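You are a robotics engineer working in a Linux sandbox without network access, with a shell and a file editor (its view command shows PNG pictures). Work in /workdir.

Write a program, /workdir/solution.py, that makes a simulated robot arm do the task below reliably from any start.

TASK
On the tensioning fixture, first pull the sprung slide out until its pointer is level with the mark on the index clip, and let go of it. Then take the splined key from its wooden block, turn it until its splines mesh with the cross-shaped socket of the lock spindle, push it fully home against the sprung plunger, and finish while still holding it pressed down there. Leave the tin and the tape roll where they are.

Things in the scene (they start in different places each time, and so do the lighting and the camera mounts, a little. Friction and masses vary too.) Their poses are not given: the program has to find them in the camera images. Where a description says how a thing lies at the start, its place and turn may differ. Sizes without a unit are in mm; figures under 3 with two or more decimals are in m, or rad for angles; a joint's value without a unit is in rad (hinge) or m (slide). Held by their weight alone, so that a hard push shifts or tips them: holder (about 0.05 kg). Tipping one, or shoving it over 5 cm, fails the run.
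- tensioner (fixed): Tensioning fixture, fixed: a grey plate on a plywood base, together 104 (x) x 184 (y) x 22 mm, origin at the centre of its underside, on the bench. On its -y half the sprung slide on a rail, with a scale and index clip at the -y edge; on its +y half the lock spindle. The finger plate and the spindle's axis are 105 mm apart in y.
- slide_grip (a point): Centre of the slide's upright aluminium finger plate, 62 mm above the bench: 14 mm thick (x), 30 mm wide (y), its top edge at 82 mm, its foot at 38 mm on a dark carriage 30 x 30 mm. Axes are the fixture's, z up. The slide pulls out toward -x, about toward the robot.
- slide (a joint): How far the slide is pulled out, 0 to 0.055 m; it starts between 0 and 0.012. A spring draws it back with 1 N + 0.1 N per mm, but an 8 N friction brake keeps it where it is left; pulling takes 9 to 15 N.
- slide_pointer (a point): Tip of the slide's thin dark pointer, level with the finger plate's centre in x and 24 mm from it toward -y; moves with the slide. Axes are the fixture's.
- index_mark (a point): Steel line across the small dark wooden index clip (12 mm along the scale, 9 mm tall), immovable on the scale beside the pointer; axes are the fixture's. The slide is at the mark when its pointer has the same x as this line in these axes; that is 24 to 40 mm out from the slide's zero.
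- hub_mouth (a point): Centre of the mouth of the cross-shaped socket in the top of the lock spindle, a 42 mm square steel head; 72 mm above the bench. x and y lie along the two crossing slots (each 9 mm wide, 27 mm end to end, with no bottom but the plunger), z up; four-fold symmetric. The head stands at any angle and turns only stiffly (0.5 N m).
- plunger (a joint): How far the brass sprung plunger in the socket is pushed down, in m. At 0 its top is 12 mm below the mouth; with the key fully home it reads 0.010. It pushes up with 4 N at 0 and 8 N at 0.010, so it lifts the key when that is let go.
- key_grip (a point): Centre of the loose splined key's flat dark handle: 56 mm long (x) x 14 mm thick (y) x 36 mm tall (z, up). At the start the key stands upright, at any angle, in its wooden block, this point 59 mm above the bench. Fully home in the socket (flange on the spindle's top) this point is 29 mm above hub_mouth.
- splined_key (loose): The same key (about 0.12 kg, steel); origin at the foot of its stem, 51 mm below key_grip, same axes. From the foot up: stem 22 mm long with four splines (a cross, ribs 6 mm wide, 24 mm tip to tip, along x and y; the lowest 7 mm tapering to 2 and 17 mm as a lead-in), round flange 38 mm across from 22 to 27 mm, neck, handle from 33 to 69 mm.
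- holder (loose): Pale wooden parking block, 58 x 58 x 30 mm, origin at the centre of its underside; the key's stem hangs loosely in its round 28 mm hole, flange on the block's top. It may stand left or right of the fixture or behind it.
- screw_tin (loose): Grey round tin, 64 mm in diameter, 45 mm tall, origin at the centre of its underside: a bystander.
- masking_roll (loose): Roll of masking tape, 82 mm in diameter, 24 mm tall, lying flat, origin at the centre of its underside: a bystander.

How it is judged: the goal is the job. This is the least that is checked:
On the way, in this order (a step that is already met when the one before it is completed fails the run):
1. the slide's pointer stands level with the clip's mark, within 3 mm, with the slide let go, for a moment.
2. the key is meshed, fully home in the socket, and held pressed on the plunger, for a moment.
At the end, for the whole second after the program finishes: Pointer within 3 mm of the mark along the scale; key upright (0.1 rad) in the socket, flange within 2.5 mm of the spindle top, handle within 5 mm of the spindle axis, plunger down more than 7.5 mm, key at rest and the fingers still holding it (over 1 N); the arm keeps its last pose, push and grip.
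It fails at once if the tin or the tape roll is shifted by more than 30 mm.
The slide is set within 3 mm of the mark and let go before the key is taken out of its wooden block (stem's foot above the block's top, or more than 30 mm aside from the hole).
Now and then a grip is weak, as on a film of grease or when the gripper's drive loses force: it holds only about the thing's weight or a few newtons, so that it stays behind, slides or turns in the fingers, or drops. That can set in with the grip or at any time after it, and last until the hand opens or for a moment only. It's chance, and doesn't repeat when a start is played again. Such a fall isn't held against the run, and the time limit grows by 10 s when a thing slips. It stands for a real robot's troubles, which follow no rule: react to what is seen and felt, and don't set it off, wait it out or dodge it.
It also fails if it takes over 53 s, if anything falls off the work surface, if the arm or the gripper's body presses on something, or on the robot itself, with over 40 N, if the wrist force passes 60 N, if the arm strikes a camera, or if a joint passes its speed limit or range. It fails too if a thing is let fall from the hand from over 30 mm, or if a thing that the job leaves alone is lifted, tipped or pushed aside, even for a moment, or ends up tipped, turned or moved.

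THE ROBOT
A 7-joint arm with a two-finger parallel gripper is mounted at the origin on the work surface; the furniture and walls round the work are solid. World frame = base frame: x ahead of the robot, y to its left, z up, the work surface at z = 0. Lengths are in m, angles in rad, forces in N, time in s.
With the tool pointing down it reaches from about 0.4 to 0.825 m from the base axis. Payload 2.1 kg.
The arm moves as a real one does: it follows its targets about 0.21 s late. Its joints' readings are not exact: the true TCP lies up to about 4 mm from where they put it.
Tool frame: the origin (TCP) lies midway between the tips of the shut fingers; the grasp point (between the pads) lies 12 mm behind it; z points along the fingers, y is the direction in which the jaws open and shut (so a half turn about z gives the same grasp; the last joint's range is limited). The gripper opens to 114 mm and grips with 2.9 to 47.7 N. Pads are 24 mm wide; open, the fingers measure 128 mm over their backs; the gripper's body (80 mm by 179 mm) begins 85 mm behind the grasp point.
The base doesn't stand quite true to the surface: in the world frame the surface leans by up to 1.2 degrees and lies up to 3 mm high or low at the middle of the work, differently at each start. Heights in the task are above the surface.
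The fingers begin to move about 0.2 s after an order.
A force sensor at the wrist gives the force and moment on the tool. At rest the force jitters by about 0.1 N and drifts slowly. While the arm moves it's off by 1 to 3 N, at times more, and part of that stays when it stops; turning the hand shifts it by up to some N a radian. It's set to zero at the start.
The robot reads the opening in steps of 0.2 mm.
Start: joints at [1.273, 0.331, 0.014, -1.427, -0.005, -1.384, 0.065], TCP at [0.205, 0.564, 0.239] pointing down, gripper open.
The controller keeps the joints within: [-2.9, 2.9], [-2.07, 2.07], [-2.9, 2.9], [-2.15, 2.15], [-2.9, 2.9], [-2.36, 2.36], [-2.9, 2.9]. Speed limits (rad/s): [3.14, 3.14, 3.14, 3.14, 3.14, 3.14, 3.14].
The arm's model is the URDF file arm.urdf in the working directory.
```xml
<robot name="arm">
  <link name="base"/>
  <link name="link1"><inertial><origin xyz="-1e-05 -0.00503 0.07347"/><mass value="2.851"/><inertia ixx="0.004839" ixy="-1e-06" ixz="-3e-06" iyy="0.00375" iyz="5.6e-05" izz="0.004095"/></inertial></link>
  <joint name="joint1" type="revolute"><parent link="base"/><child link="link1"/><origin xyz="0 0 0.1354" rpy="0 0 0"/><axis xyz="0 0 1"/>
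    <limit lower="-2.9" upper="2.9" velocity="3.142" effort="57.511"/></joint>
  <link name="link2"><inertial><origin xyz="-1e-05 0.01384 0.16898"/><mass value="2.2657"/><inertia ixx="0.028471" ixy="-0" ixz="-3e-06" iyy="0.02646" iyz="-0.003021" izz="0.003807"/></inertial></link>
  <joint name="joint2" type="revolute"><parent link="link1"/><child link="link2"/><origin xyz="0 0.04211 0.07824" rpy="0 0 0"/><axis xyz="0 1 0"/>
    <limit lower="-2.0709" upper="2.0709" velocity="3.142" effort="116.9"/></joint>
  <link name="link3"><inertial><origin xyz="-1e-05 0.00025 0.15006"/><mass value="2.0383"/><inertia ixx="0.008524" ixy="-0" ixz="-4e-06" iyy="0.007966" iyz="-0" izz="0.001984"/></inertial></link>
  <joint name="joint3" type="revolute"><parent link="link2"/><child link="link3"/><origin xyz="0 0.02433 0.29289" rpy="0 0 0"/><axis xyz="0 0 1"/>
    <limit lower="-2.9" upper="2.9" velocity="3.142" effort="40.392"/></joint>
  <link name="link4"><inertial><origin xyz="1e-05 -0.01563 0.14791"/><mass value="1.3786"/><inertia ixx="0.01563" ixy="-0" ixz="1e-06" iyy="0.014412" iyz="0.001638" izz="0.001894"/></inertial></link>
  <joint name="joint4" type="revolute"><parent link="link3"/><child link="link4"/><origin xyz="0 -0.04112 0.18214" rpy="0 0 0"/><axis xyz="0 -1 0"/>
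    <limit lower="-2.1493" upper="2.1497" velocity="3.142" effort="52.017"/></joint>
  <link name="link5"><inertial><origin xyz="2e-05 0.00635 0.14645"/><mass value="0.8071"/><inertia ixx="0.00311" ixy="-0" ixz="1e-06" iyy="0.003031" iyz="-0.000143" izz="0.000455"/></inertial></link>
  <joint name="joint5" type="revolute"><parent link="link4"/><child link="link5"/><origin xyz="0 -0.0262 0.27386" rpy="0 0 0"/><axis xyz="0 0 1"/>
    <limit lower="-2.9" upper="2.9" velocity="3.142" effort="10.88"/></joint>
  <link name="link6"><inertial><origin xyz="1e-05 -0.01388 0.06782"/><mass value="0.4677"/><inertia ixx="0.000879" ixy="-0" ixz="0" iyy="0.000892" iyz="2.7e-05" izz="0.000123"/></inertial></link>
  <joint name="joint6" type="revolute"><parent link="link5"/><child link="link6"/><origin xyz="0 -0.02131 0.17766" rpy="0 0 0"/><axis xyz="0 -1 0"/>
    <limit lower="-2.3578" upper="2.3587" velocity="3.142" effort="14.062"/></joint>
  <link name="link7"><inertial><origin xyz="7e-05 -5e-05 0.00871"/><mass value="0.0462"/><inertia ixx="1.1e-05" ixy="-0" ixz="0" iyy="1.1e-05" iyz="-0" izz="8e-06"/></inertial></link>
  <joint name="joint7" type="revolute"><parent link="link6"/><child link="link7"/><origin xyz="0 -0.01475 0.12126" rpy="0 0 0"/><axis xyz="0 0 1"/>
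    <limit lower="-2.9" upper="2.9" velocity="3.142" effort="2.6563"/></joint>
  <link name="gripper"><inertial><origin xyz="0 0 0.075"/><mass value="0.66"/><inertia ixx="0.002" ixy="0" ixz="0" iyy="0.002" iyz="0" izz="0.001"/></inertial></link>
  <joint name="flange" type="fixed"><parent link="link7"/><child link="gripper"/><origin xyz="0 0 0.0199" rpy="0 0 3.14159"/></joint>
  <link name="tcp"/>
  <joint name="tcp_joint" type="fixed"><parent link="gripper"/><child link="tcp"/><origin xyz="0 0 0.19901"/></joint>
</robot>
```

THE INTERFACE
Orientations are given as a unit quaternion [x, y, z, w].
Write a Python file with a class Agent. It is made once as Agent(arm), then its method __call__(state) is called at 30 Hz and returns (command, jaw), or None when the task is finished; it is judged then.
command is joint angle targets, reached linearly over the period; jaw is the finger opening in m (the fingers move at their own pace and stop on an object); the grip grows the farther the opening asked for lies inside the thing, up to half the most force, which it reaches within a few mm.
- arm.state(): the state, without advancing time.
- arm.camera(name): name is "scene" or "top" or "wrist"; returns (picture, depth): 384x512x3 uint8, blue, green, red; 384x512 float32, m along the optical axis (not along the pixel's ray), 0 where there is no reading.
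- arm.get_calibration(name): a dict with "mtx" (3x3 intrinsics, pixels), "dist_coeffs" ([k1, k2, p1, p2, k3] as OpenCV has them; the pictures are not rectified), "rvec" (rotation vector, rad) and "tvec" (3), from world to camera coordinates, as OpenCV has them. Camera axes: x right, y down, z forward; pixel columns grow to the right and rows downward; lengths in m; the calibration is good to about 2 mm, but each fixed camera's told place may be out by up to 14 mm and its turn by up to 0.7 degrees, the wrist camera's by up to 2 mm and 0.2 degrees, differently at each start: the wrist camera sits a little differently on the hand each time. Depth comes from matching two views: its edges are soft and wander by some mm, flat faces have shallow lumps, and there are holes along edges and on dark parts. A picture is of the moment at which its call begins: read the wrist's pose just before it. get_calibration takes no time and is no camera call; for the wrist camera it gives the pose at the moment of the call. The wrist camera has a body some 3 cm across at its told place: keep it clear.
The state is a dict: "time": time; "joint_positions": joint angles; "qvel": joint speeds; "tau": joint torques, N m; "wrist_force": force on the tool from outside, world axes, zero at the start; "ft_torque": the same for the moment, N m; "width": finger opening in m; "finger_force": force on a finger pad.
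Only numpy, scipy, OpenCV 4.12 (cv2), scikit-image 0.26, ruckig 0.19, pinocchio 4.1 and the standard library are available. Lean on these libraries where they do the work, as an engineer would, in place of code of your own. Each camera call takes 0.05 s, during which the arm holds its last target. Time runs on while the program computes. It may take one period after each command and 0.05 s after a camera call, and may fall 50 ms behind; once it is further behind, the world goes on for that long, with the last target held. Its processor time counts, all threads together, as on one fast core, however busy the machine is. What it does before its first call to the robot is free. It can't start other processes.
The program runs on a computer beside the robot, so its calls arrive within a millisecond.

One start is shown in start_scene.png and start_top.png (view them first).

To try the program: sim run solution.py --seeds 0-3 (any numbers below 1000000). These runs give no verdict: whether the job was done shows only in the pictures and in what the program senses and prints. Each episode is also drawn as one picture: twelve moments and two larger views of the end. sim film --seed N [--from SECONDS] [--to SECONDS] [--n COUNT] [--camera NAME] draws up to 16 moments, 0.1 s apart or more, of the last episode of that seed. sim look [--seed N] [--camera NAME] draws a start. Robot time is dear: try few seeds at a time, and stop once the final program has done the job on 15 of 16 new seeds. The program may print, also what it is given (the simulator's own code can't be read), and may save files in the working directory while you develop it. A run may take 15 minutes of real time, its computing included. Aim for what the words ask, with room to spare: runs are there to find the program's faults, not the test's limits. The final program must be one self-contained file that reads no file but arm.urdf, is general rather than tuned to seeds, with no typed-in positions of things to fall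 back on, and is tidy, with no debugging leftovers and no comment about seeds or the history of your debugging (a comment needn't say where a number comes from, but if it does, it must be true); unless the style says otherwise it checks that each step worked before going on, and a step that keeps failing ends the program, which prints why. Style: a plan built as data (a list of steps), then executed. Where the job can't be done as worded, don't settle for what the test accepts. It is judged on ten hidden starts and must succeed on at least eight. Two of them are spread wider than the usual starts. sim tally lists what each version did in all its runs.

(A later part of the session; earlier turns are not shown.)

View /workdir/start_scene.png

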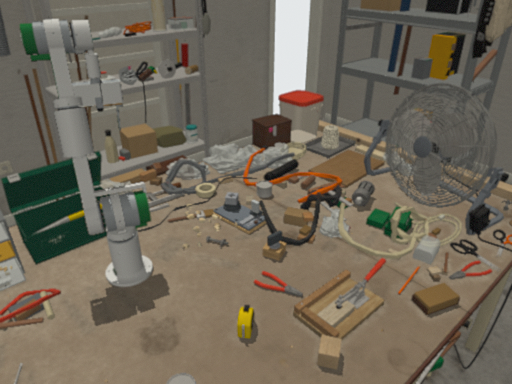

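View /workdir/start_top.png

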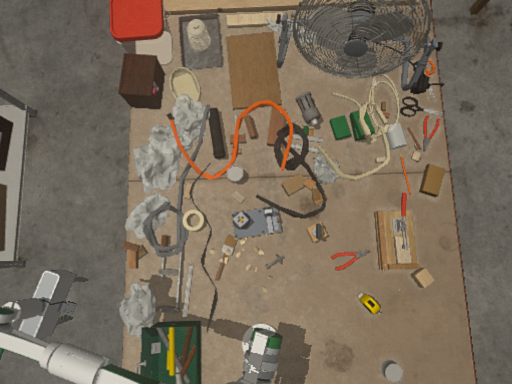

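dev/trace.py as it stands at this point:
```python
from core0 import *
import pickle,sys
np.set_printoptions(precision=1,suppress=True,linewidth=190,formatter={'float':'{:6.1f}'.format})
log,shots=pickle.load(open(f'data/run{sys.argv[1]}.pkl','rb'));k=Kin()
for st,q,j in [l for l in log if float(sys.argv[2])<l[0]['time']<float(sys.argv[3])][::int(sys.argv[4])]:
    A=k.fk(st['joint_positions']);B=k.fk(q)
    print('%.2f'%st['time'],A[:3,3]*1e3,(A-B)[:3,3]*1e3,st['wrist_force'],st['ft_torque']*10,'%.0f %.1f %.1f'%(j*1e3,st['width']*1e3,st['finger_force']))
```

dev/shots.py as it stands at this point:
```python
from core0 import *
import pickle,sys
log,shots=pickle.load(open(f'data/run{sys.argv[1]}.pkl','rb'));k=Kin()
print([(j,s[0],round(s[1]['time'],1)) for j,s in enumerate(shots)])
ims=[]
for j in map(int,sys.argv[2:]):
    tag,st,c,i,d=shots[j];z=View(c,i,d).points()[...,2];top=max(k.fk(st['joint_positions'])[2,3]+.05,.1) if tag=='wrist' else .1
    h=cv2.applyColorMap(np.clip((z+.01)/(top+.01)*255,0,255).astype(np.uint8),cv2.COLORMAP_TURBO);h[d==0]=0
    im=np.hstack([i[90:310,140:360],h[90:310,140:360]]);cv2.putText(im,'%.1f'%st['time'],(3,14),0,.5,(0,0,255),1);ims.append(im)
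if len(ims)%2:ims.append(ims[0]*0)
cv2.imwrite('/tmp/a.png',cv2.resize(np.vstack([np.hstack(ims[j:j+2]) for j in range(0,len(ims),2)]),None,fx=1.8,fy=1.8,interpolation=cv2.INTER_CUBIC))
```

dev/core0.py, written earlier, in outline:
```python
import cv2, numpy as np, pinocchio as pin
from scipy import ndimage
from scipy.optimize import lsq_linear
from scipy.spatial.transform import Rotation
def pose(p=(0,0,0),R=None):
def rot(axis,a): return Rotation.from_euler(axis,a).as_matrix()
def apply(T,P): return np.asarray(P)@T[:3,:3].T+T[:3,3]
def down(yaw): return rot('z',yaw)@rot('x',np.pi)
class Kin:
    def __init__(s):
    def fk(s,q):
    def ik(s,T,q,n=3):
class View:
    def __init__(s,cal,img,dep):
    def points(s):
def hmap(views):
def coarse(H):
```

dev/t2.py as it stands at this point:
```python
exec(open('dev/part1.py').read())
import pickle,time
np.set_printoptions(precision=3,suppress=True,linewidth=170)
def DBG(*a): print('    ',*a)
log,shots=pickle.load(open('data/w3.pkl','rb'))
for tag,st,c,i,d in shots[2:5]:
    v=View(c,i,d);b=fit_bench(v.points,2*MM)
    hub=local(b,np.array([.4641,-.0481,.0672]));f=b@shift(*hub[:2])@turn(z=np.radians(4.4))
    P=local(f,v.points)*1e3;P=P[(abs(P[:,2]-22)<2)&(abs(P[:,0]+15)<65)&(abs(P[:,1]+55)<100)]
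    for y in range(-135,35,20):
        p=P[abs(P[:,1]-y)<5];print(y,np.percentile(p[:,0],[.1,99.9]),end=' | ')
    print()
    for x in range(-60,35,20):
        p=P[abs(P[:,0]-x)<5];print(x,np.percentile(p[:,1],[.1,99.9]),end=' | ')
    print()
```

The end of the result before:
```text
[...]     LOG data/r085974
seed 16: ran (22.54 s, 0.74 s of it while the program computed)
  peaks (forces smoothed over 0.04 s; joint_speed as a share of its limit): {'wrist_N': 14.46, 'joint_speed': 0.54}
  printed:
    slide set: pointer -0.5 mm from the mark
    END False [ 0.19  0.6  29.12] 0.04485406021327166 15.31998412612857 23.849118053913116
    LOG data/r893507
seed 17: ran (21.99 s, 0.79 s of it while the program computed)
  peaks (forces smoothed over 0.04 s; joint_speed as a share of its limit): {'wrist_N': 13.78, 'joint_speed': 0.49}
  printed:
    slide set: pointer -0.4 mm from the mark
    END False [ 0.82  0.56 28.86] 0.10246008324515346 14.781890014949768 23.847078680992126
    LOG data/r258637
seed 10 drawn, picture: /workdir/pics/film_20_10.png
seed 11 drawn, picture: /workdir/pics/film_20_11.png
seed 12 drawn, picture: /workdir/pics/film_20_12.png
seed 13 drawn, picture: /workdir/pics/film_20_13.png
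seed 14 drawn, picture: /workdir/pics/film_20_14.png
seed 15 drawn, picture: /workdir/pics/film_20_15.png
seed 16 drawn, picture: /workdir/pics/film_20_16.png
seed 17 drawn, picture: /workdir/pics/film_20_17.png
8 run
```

```bash
cd /workdir; cat data/run15.txt; grep -h watch data/run1[0-7].txt | awk '{print $(NF-2),$(NF-1),$NF}' | sort -n | tail -4; python3 dev/trace.py 15 19 23 3; python3 - <<'E'
import pickle,numpy as np
for s in range(10,18):
    log,_=pickle.load(open(f'data/run{s}.pkl','rb'))
    f=[(round(l[0]['time'],1),round(l[0]['finger_force'],1)) for l in log if l[2]==0 and l[0]['width']<.0142 and l[0]['finger_force']<22]
    print(s,f,min(l[0]['joint_positions'][3] for l in log))
E
sim tally
```

```text
 0.00 STEP survey
 0.03 search 0.9705 [0.47 0.09] -0.2000
 0.03 search 0.6810 [ 0.67 -0.25] -0.7000
 0.03 search 0.6803 [ 0.68 -0.15] -1.0000
 0.03 search 0.9678 [ 0.36 -0.24] 0.0000
 0.03 search 0.7500 [0.63 0.02] 0.8727
 0.03 search 0.7201 [ 0.45 -0.01] 1.5708
 0.03 STEP measure_fixture
 3.08 outline [-0.76 -0.31  0.83] 0.9508 0.0300 2196
 3.08 outline [ 0.92 -1.49  1.11] 0.7959 0.0059 1576
 3.08 outline [-0.29  0.38  2.  ] 0.8325 0.0017 991
 3.08 STEP grip_slide
 5.79 STEP pull_slide
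 5.79 mark 0.4054 -17.8000 -18.0024 133.2213
 7.64 STEP release_slide
 9.71 outline [-0.26 -0.59  0.03] 0.8415 0.0000 994
 9.71 mark 0.4112 -17.8000 -17.7135 136.2791
 9.71 STEP check_slide
 9.79 STEP find_key
12.03 outline [ 0.14 -0.22  0.1 ] 0.7691 0.0000 1439
12.03 STEP grip_key
14.21 inhand ends [-28.19  25.92] 54.1140 811
14.21 watch [  0.23   0.   -14.82] 0.8507 0.6885 23.8492
14.21 STEP lift_key
14.96 inhand ends [-27.7   25.71] 53.4087 831
14.96 watch [  0.25   0.   -14.79] 0.0298 0.0233 23.8492
15.88 inhand ends [-27.75  25.63] 53.3894 831
15.88 watch [  0.38   0.   -14.82] 0.1393 0.0342 23.8491
15.88 STEP carry_key
17.66 inhand ends [-29.45  24.03] 53.4845 819
17.66 watch [  0.16   0.   -14.76] 0.2266 0.0069 23.8487
18.68 inhand ends [-28.35  25.53] 53.8849 828
18.68 watch [  0.05   0.   -14.75] 0.1197 0.1940 23.8493
18.68 outline [ 2.65  1.92 -0.56] 0.9606 0.0349 1080
18.68 STEP mesh_key
20.09 inhand ends [-28.39  25.42] 53.8100 826
20.09 watch [  0.06   0.   -14.81] 0.0564 0.1324 23.8491
20.09 mesh [ 0.16 -0.12 39.69] 1.7629
20.09 STEP press_key
21.74 inhand ends [-27.78  25.75] 53.5263 835
21.74 watch [  0.22   0.   -14.93] 0.2040 0.1575 23.8501
0.7021 0.2496 23.8461
0.8507 0.6885 23.8492
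0.8998 0.1589 23.8073
0.9944 0.6058 23.8469
19.02 [ 461.8   78.0  110.3] [  -0.4   -1.0    2.5] [   0.0   -0.5   -1.1] [   0.2    0.0   -0.1] 0 14.0 23.8
19.12 [ 461.9   78.5  109.0] [  -0.3   -0.5    2.6] [  -0.1   -0.3   -1.3] [  -0.2    0.1   -0.1] 0 14.0 23.8
19.23 [ 462.1   78.8  108.0] [  -0.1   -0.3    4.0] [   0.0   -0.8   -1.0] [   0.1    0.1   -0.1] 0 14.0 23.8
19.32 [ 462.2   78.9  106.5] [  -0.0   -0.2    4.9] [   0.0   -0.1   -0.8] [  -0.1    0.0   -0.1] 0 14.0 23.8
19.43 [ 462.2   79.0  104.5] [  -0.0   -0.1    5.3] [   0.2   -0.4   -0.7] [   0.2    0.2   -0.1] 0 14.0 23.8
19.52 [ 462.2   79.0  102.2] [  -0.0   -0.1    5.5] [   0.8   -0.1   -1.1] [   0.1    0.1   -0.3] 0 14.0 23.8
19.62 [ 462.2   79.0   99.9] [  -0.0   -0.1    5.5] [   0.4   -0.6   -0.7] [   0.1    0.1   -0.0] 0 14.0 23.8
19.73 [ 462.2   79.1   97.5] [  -0.0   -0.1    4.7] [   0.4   -0.3   -0.8] [   0.2    0.1   -0.2] 0 14.0 23.8
19.82 [ 462.1   79.1   95.3] [  -0.0   -0.1    2.5] [   0.1   -0.3   -0.6] [   0.1   -0.1   -0.1] 0 14.0 23.8
19.93 [ 462.1   79.1   93.9] [  -0.1   -0.1    1.1] [   0.3   -0.4   -1.0] [   0.0    0.1   -0.1] 0 14.0 23.8
20.02 [ 462.3   79.1   93.5] [   0.1   -0.1    0.6] [   0.4   -0.5    0.6] [   0.0    0.5   -0.1] 0 14.0 23.8
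20.18 [ 462.5   79.1   93.5] [   0.3   -0.1    2.0] [   0.1   -0.5    1.6] [  -0.2    1.4   -0.1] 0 14.0 23.8
20.27 [ 462.6   79.2   93.2] [   0.4   -0.1    3.8] [  -0.1   -0.3    2.8] [  -0.3    1.9   -0.1] 0 14.0 23.8
20.38 [ 462.6   79.2   92.1] [   0.4   -0.1    4.6] [  -0.4   -0.2    3.1] [   0.1    2.0   -0.2] 0 14.0 23.8
20.48 [ 462.6   79.2   90.4] [   0.4   -0.1    4.9] [  -0.1   -0.5    4.1] [   0.1    2.3   -0.3] 0 14.0 23.8
20.57 [ 462.6   79.2   88.6] [   0.4   -0.1    4.9] [  -0.5   -0.9    5.1] [  -0.2    2.1   -0.1] 0 14.0 23.8
20.68 [ 462.6   79.2   86.7] [   0.4   -0.1    4.5] [  -1.0   -0.9    5.7] [  -0.3    2.4   -0.1] 0 14.0 23.8
20.77 [ 462.6   79.3   85.0] [   0.4   -0.1    3.9] [  -0.5   -1.0    6.3] [  -0.3    3.0   -0.2] 0 14.0 23.8
20.88 [ 462.6   79.3   83.5] [   0.4   -0.1    2.7] [  -0.7   -0.5   10.3] [   0.4    3.0   -0.2] 0 14.0 23.8
20.98 [ 462.8   79.3   83.5] [   0.6   -0.0    2.8] [  -2.4   -1.0   12.8] [  -0.3    6.5   -0.1] 0 14.0 23.8
21.07 [ 463.2   79.3   83.5] [   0.9   -0.1    2.7] [  -2.4   -0.9   14.2] [  -0.9    7.4   -0.0] 0 14.0 23.9
21.18 [ 463.2   79.3   83.4] [   1.0   -0.1    2.7] [  -2.8   -1.0   14.9] [  -1.2    8.1   -0.1] 0 14.0 23.9
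21.27 [ 463.3   79.3   83.5] [   1.0   -0.1    2.6] [  -2.7   -1.0   15.0] [  -1.0    7.9    0.0] 0 14.0 23.9
21.38 [ 463.5   79.3   83.5] [   1.3   -0.0    2.6] [  -2.3   -1.0   15.0] [  -1.1    7.4   -0.1] 0 14.0 23.8
21.48 [ 463.5   79.3   83.5] [   1.3   -0.0    2.5] [  -2.2   -1.0   14.9] [  -1.3    7.3   -0.1] 0 14.0 23.9
21.57 [ 463.5   79.3   83.5] [   1.3   -0.1    2.4] [  -2.2   -1.2   15.1] [  -1.1    7.4   -0.3] 0 14.0 23.8
21.68 [ 463.5   79.3   83.5] [   1.3   -0.0    2.3] [  -2.2   -1.3   15.0] [  -1.1    7.3   -0.1] 0 14.0 23.8
10 [] -2.038469749987323
11 [] -2.126890260350803
12 [] -2.099069258588076
13 [] -2.1030487508906877
14 [] -2.080277898642612
15 [] -2.1185324271118593
16 [] -2.0963618669545068
17 [] -2.0315730974839106
version 1, dev/probe0.py: 8 runs, on seeds 0-7; peak wrist force 1 N, highest fall 0 mm, largest shift of a thing to be left alone 0 mm
version 2, dev/probe1.py: 1 runs, on seeds 3; peak wrist force 1 N, highest fall 0 mm, largest shift of a thing to be left alone 0 mm
version 3, dev/_run.py: 1 runs, on seeds 4; peak wrist force 12 N, highest fall 0 mm, largest shift of a thing to be left alone 0 mm
version 4, dev/_run.py: 2 runs, on seeds 4-5; peak wrist force 33 N, highest fall 0 mm, largest shift of a thing to be left alone 3 mm
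version 5, dev/_run.py: 8 runs, on seeds 10-17; peak wrist force 15 N, highest fall 0 mm, largest shift of a thing to be left alone 2 mm
The program as it stands hasn't run.
```

```bash
cd /workdir; for s in 10 11 12 13 14 15 16 17; do grep -B1 "STEP mesh" data/run$s.txt | head -1; done; cat > dev/t3.py <<'E'
exec(open('dev/part1.py').read()+open('dev/part2.py').read())
import pickle,re
np.set_printoptions(precision=1,suppress=True,linewidth=200)
def DBG(*a): pass
k=Kinematics()
for s in range(10,18):
    log,shots=pickle.load(open(f'data/run{s}.pkl','rb'));txt=open(f'data/run{s}.txt').read()
    t0=float(re.search(r'([\d.]+) STEP lift',txt)[1]);P=np.array([k.forward(l[0]['joint_positions'])[:3,3] for l in log if t0-.01<l[0]['time']<t0+1.5])*1e3;P-=P[0];P=P[P[:,2]<23]
    P2=np.array([k.forward(l[0]['joint_positions'])[:3,3]-k.forward(l[1])[:3,3] for l in log if t0-.3<l[0]['time']<t0-.01])*1e3
    print(s,'lift dev',P[np.hypot(P[:,0],P[:,1]).argmax()],'at grip',P2[0],P2[-1])
    me=camera_mount_error(View(*shots[0][2:]),k.forward(shots[0][1]['joint_positions']),shots[0][1]['width'])
    g=np.array(re.search(r'search \S+ \[(.*?)\]',txt)[1].split(),float);V=[View(*x[2:],-k.forward(x[1]['joint_positions'])[:3,:3]@me) for x in shots]
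    a=float(re.search(r'search \S+ \[.*?\] (\S+)',txt)[1])
    b=fit_bench(V[3].points,2*MM);m=fit_outline(V[3],find_face(V[3],b@shift(*g,.072),HEAD_SIZE,.04),head_outline)
    pl=fit_outline(V[3],b@shift(*between(b,m)[:2,3])@turn(z=a)@shift(*PLATE_TOP),rectangle(PLATE_SIZE),.01)
    for v in V[-4:]:
        o=fit_outline(v,m,head_outline);p=fit_outline(v,pl,rectangle(PLATE_SIZE))
        print('     hub',None if o is None else (o-m)[:2,3]*1e3,'plate',None if p is None else (p@between(pl,m)-m)[:2,3]*1e3)
E
python3 dev/t3.py; python3 dev/shots.py 15 3 11
```

View /tmp/a.png

```text
18.17 outline [ 1.64  1.15 -0.28] 0.9789 0.0063 1154
17.11 outline [-0.02  0.55 -0.91] 0.9249 0.0287 1081
18.28 outline [ 1.19  1.32 -0.18] 0.9339 0.0207 1083
17.38 outline [ 0.37  1.09 -0.12] 0.8914 0.0017 1087
18.32 outline [-0.1   0.41 -1.03] 0.8872 0.0321 1085
18.68 outline [ 2.65  1.92 -0.56] 0.9606 0.0349 1080
18.12 outline [-0.04  1.27 -1.51] 0.8938 0.0337 999
17.57 outline [0.69 1.16 0.  ] 0.9070 0.0000 1026
10 lift dev [-2.9  1.5  2.8] at grip [ 0.1 -0.   0.2] [0.1 0.1 0.1]
     hub [0.7 1.5] plate [-0.4  1.1]
     hub [0.7 1.9] plate [-0.4  1.1]
     hub [1.  2.1] plate [-0.4  1.1]
     hub [0.9 2.2] plate [-0.4  1.1]
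11 lift dev [-3.2 -1.7  1.6] at grip [0.1 0.  0.2] [0.2 0.1 0.1]
     hub [0.2 0. ] plate [ 0.3 -0.2]
     hub [0.5 0. ] plate [0.4 0.2]
     hub [ 0.6 -0.2] plate [ 0.3 -0.1]
     hub [ 0.8 -0.1] plate [ 0.4 -0.1]
12 lift dev [-3.7 -0.4  2. ] at grip [0.1 0.2 0.2] [0.1 0.2 0.1]
     hub [0.8 1.2] plate [-0.3 -0.2]
     hub [0.5 1.7] plate [-0.4 -0.2]
     hub [0.8 1.8] plate [-0.5 -0. ]
     hub [0.5 1.8] plate [-0.4 -0. ]
13 lift dev [-2.7 -1.8  3.4] at grip [ 0.3 -0.4  0.2] [ 0.3 -0.4  0.1]
     hub [0.9 0.1] plate [0.8 0.4]
     hub [1.1 0.4] plate [0.8 0.9]
     hub [1.3 0.4] plate [0.8 1.2]
     hub [0.9 0.6] plate [0.7 1.3]
14 lift dev [-3.9 -0.1  1.8] at grip [ 0.1 -0.   0.2] [ 0.1 -0.   0.1]
     hub [0.3 0. ] plate [0.4 1.1]
     hub [0.4 0.2] plate [-0.  1.]
     hub [ 0.3 -0. ] plate [-0.1  0.9]
     hub [0.2 0.2] plate [-0.3  1.2]
15 lift dev [-2.8  1.7  2.9] at grip [0.1 0.  0.2] [ 0.1 -0.   0.1]
     hub [1.2 2.5] plate [0.6 1.4]
     hub [1.2 3. ] plate [0.5 1.6]
     hub [1.4 3.1] plate [0.8 1.8]
     hub [1.4 3.4] plate [0.7 1.7]
16 lift dev [-3.   1.5  4.3] at grip [ 0.1 -0.   0.2] [ 0.1 -0.   0.1]
     hub [0.8 0.4] plate [0.5 0.7]
     hub [1.1 0.5] plate [0.6 0.9]
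     hub [0.8 0.3] plate [0.7 1.1]
     hub [0.8 0.4] plate [0.7 1.2]
17 lift dev [-3.7 -0.2  0.8] at grip [ 0.1 -0.2  0.2] [ 0.1 -0.2  0.1]
     hub [1.3 0.5] plate [1.4 0.8]
     hub [1.3 0.3] plate [1.2 0.9]
     hub [1.3 0.8] plate [1.2 1.2]
     hub [1.4 0.8] plate [1.4 1.3]
[(0, 'wrist', 0.0), (1, 'top', 0.1), (2, 'top', 0.1), (3, 'wrist', 3.1), (4, 'wrist', 5.8), (5, 'wrist', 9.7), (6, 'wrist', 12.0), (7, 'wrist', 14.2), (8, 'wrist', 15.0), (9, 'wrist', 15.9), (10, 'wrist', 17.7), (11, 'wrist', 18.7), (12, 'wrist', 20.1), (13, 'wrist', 21.7)]
```

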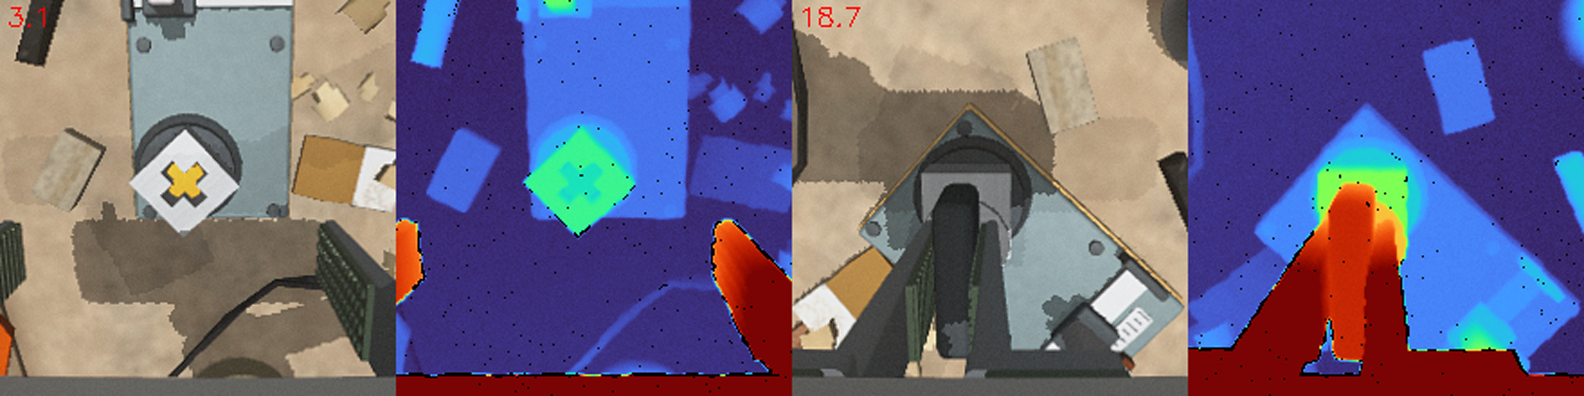

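```bash
cd /workdir; ls dev; cat > dev/t4.py <<'E'
from core0 import *
import pickle,re,sys
np.set_printoptions(precision=1,suppress=True,linewidth=200,formatter={'float':'{:6.1f}'.format})
k=Kin()
for s in sys.argv[1:]:
    log,_=pickle.load(open(f'data/run{s}.pkl','rb'));t0=float(re.search(r'([\d.]+) STEP lift',open(f'data/run{s}.txt').read())[1])
    L=[l for l in log if t0-.05<l[0]['time']<t0+.9];q0=L[0][0]['joint_positions']
    for st,q,j in L: print('%.2f'%(st['time']-t0),(k.fk(st['joint_positions'])-k.fk(q0))[:3,3]*1e3,'q',(st['joint_positions']-q0)[[1,3,5]]*1e3,'cmd',(q-q0)[[1,3,5]]*1e3,'tau',st['tau'][[1,3,5]],st['wrist_force'])
    print()
E
python3 dev/t4.py 12 14
```

```text
_run.py
a.py
b.py
c.py
core0.py
d.py
e.py
harness.py
part1.py
part2.py
part3.py
part3_probe.py
probe0.py
probe1.py
run.sh
shots.py
t1.py
t2.py
t3.py
trace.py
-0.04 [   0.0    0.0    0.0] q [   0.0    0.0    0.0] cmd [   0.1   -0.1    0.1] tau [ -19.3    6.9    0.2] [  -0.0    0.6    0.7]
-0.00 [   0.0    0.0    0.0] q [   0.0    0.0    0.0] cmd [   0.1   -0.1   -0.0] tau [ -19.3    6.9    0.2] [  -0.3    0.8    0.8]
0.08 [   0.0    0.0    0.0] q [   0.0    0.0    0.0] cmd [  -0.1    0.1   -0.4] tau [ -19.2    6.9    0.3] [  -0.2    0.8    0.5]
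0.11 [   0.0    0.0    0.0] q [  -0.0    0.0    0.0] cmd [  -0.7    0.5   -1.4] tau [ -19.2    6.9    0.3] [  -0.0    0.7    0.6]
0.15 [   0.0   -0.0    0.0] q [  -0.0    0.0    0.0] cmd [  -1.7    1.3   -3.2] tau [ -19.3    6.9    0.2] [  -0.1    0.8    0.8]
0.18 [   0.0    0.0    0.0] q [  -0.0    0.0    0.0] cmd [  -3.0    2.2   -5.4] tau [ -19.6    7.0    0.2] [  -0.2    0.8    0.6]
0.21 [   0.0    0.0    0.0] q [  -0.0    0.0    0.0] cmd [  -4.4    3.2   -7.8] tau [ -20.2    7.1    0.1] [   0.0    0.7    0.7]
0.25 [   0.0    0.0    0.0] q [  -0.0    0.0    0.0] cmd [  -5.7    4.2  -10.1] tau [ -21.4    7.5   -0.2] [  -0.0    0.8    0.7]
0.28 [  -0.0    0.0    0.0] q [   0.0    0.0   -0.1] cmd [  -7.1    5.3  -12.5] tau [ -22.9    7.9   -0.4] [   0.2    0.8    0.3]
0.31 [  -0.3   -0.0    0.0] q [   0.0    0.0   -0.9] cmd [  -8.4    6.3  -14.8] tau [ -24.9    8.5   -0.4] [   0.3    1.1    0.4]
0.35 [  -0.8   -0.1    0.0] q [  -0.0    0.0   -2.5] cmd [  -9.7    7.3  -17.2] tau [ -27.1    9.1   -0.4] [   0.3    1.2   -0.2]
0.38 [  -1.3   -0.2    0.0] q [  -0.0    0.1   -4.1] cmd [ -11.0    8.4  -19.6] tau [ -29.7    9.9   -0.5] [   0.4    1.1    0.1]
0.41 [  -2.0   -0.2    0.1] q [  -0.2   -0.0   -5.9] cmd [ -12.4    9.4  -21.9] tau [ -30.4   10.8   -0.5] [   0.8    0.8   -0.8]
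0.45 [  -3.0   -0.3    0.3] q [  -0.6   -0.2   -8.9] cmd [ -13.7   10.5  -24.3] tau [ -31.6   11.8   -0.2] [  -0.2    0.6   -1.9]
0.48 [  -3.6   -0.4    0.9] q [  -1.4   -0.1  -11.3] cmd [ -14.9   11.5  -26.5] tau [ -31.6   12.4   -0.2] [  -0.2    0.9   -1.5]
0.51 [  -3.7   -0.4    2.0] q [  -2.7    0.7  -13.4] cmd [ -15.9   12.3  -28.3] tau [ -31.4   12.2   -0.2] [   0.1    0.8   -1.2]
0.55 [  -3.4   -0.5    3.5] q [  -4.2    2.0  -15.6] cmd [ -16.5   12.8  -29.4] tau [ -30.9   12.0   -0.2] [  -0.7    0.8   -1.1]
0.58 [  -3.0   -0.4    5.2] q [  -5.9    3.6  -17.6] cmd [ -16.7   12.9  -29.8] tau [ -30.5   11.8   -0.3] [  -0.6    0.8   -1.2]
0.61 [  -2.4   -0.4    7.0] q [  -7.7    5.1  -19.4] cmd [ -16.7   13.0  -29.8] tau [ -30.2   11.8   -0.3] [  -0.2    0.6   -1.5]
0.65 [  -1.9   -0.3    8.7] q [  -9.4    6.7  -21.2] cmd [ -16.7   13.0  -29.8] tau [ -30.0   11.6   -0.3] [  -0.2   -0.3   -1.8]
0.68 [  -1.6   -0.3   10.2] q [ -10.9    8.0  -23.1] cmd [ -16.7   13.0  -29.8] tau [ -29.7   11.6   -0.3] [  -0.4    0.3   -1.7]
0.71 [  -1.3   -0.3   11.5] q [ -12.2    9.1  -24.6] cmd [ -16.7   13.0  -29.8] tau [ -29.7   11.6   -0.3] [   0.0    0.1   -1.9]
0.75 [  -1.0   -0.3   12.5] q [ -13.2   10.0  -25.8] cmd [ -16.7   13.0  -29.9] tau [ -29.7   11.6   -0.3] [  -0.1    0.1   -1.6]
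0.83 [  -0.7   -0.3   14.1] q [ -15.0   11.3  -27.8] cmd [ -17.0   13.2  -30.3] tau [ -29.9   11.8   -0.3] [  -0.5    0.8   -1.7]
0.86 [  -0.7   -0.4   14.5] q [ -15.4   11.6  -28.3] cmd [ -17.6   13.8  -31.6] tau [ -30.0   11.8   -0.3] [  -0.6    0.9   -1.7]
0.90 [  -0.6   -0.4   14.8] q [ -15.7   11.8  -28.7] cmd [ -19.0   14.9  -34.0] tau [ -30.1   11.9   -0.3] [  -0.3    0.6   -1.7]

-0.03 [   0.0    0.0    0.0] q [   0.0    0.0    0.0] cmd [   0.1   -0.1   -0.0] tau [ -19.9    7.0    0.2] [  -0.0    0.6    0.0]
0.00 [   0.0   -0.0    0.0] q [  -0.0    0.0    0.0] cmd [   0.1   -0.1   -0.1] tau [ -19.9    7.0    0.2] [   0.1    0.6    0.2]
0.08 [   0.0   -0.0    0.0] q [   0.0    0.0   -0.0] cmd [  -0.1    0.1   -0.5] tau [ -19.8    7.0    0.2] [   0.1    0.4    0.2]
0.12 [   0.0   -0.0   -0.0] q [   0.0    0.0   -0.0] cmd [  -0.7    0.5   -1.5] tau [ -19.9    6.9    0.2] [   0.0    0.6    0.3]
0.15 [  -0.0   -0.0   -0.0] q [   0.0    0.0   -0.0] cmd [  -1.7    1.3   -3.2] tau [ -19.9    7.0    0.2] [   0.1    0.5    0.2]
0.18 [  -0.0   -0.0   -0.0] q [   0.0    0.0   -0.0] cmd [  -3.0    2.2   -5.4] tau [ -20.2    7.0    0.1] [   0.1    0.7    0.4]
0.22 [   0.0   -0.0   -0.0] q [   0.0    0.0   -0.0] cmd [  -4.3    3.2   -7.8] tau [ -20.9    7.2   -0.0] [  -0.0    0.6    0.3]
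0.25 [   0.0   -0.0   -0.0] q [   0.0    0.0   -0.0] cmd [  -5.6    4.2  -10.1] tau [ -22.0    7.5   -0.3] [   0.1    0.6    0.3]
0.28 [  -0.0    0.0    0.0] q [   0.0    0.0   -0.1] cmd [  -6.9    5.3  -12.4] tau [ -23.5    7.9   -0.4] [   0.6    0.5   -0.0]
0.32 [  -0.4   -0.0   -0.0] q [   0.0    0.0   -1.1] cmd [  -8.2    6.3  -14.8] tau [ -25.4    8.5   -0.4] [   0.8    0.8   -0.2]
0.35 [  -0.9   -0.1    0.0] q [   0.0    0.0   -2.7] cmd [  -9.5    7.4  -17.1] tau [ -27.6    9.2   -0.4] [   0.6    0.6   -0.3]
0.38 [  -1.4   -0.1    0.0] q [   0.0    0.1   -4.1] cmd [ -10.8    8.4  -19.4] tau [ -30.1    9.9   -0.5] [   0.6    0.6    0.1]
0.42 [  -2.0   -0.1    0.1] q [  -0.1   -0.0   -6.0] cmd [ -12.0    9.5  -21.8] tau [ -30.9   10.8   -0.4] [   0.0    0.5   -0.9]
0.45 [  -3.0   -0.0    0.2] q [  -0.5   -0.2   -8.8] cmd [ -13.3   10.5  -24.1] tau [ -32.2   11.9   -0.2] [  -0.5    1.0   -2.1]
0.48 [  -3.7   -0.1    0.8] q [  -1.3   -0.2  -11.2] cmd [ -14.5   11.5  -26.3] tau [ -32.4   12.5   -0.2] [  -0.7    0.3   -2.5]
0.52 [  -3.9   -0.1    1.8] q [  -2.4    0.6  -13.6] cmd [ -15.5   12.4  -28.1] tau [ -32.2   12.4   -0.2] [  -0.5   -0.1   -2.6]
0.55 [  -3.6   -0.2    3.3] q [  -3.9    1.9  -15.7] cmd [ -16.0   12.8  -29.1] tau [ -31.7   12.1   -0.2] [  -0.4    0.4   -2.4]
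0.58 [  -3.1   -0.2    5.1] q [  -5.6    3.5  -17.7] cmd [ -16.2   13.0  -29.5] tau [ -31.3   12.0   -0.3] [  -0.1   -0.5   -1.9]
0.62 [  -2.6   -0.1    6.8] q [  -7.3    5.1  -19.5] cmd [ -16.3   13.0  -29.6] tau [ -30.9   11.8   -0.3] [  -0.2    0.2   -1.5]
0.65 [  -1.9   -0.1    8.5] q [  -9.0    6.6  -21.0] cmd [ -16.3   13.0  -29.6] tau [ -30.7   11.7   -0.3] [  -0.2   -0.3   -1.2]
0.68 [  -1.5   -0.2   10.1] q [ -10.5    8.0  -22.8] cmd [ -16.3   13.0  -29.6] tau [ -30.5   11.7   -0.3] [  -0.2    0.1   -1.8]
0.72 [  -1.3   -0.2   11.4] q [ -11.8    9.1  -24.4] cmd [ -16.3   13.0  -29.6] tau [ -30.4   11.7   -0.3] [   0.0    0.2   -1.9]
0.75 [  -1.0   -0.2   12.4] q [ -12.8   10.0  -25.5] cmd [ -16.3   13.1  -29.6] tau [ -30.5   11.7   -0.3] [  -0.1    0.5   -2.1]
0.83 [  -0.7   -0.2   14.1] q [ -14.5   11.3  -27.6] cmd [ -16.5   13.3  -30.1] tau [ -30.7   11.9   -0.3] [   0.3    0.3   -1.5]
0.87 [  -0.7   -0.1   14.5] q [ -14.9   11.6  -28.1] cmd [ -17.2   13.8  -31.3] tau [ -30.8   11.9   -0.3] [   0.0    0.7   -1.3]
0.90 [  -0.6   -0.1   14.8] q [ -15.2   11.9  -28.5] cmd [ -18.4   14.9  -33.7] tau [ -30.9   12.0   -0.3] [  -0.2    0.6   -1.2]
```

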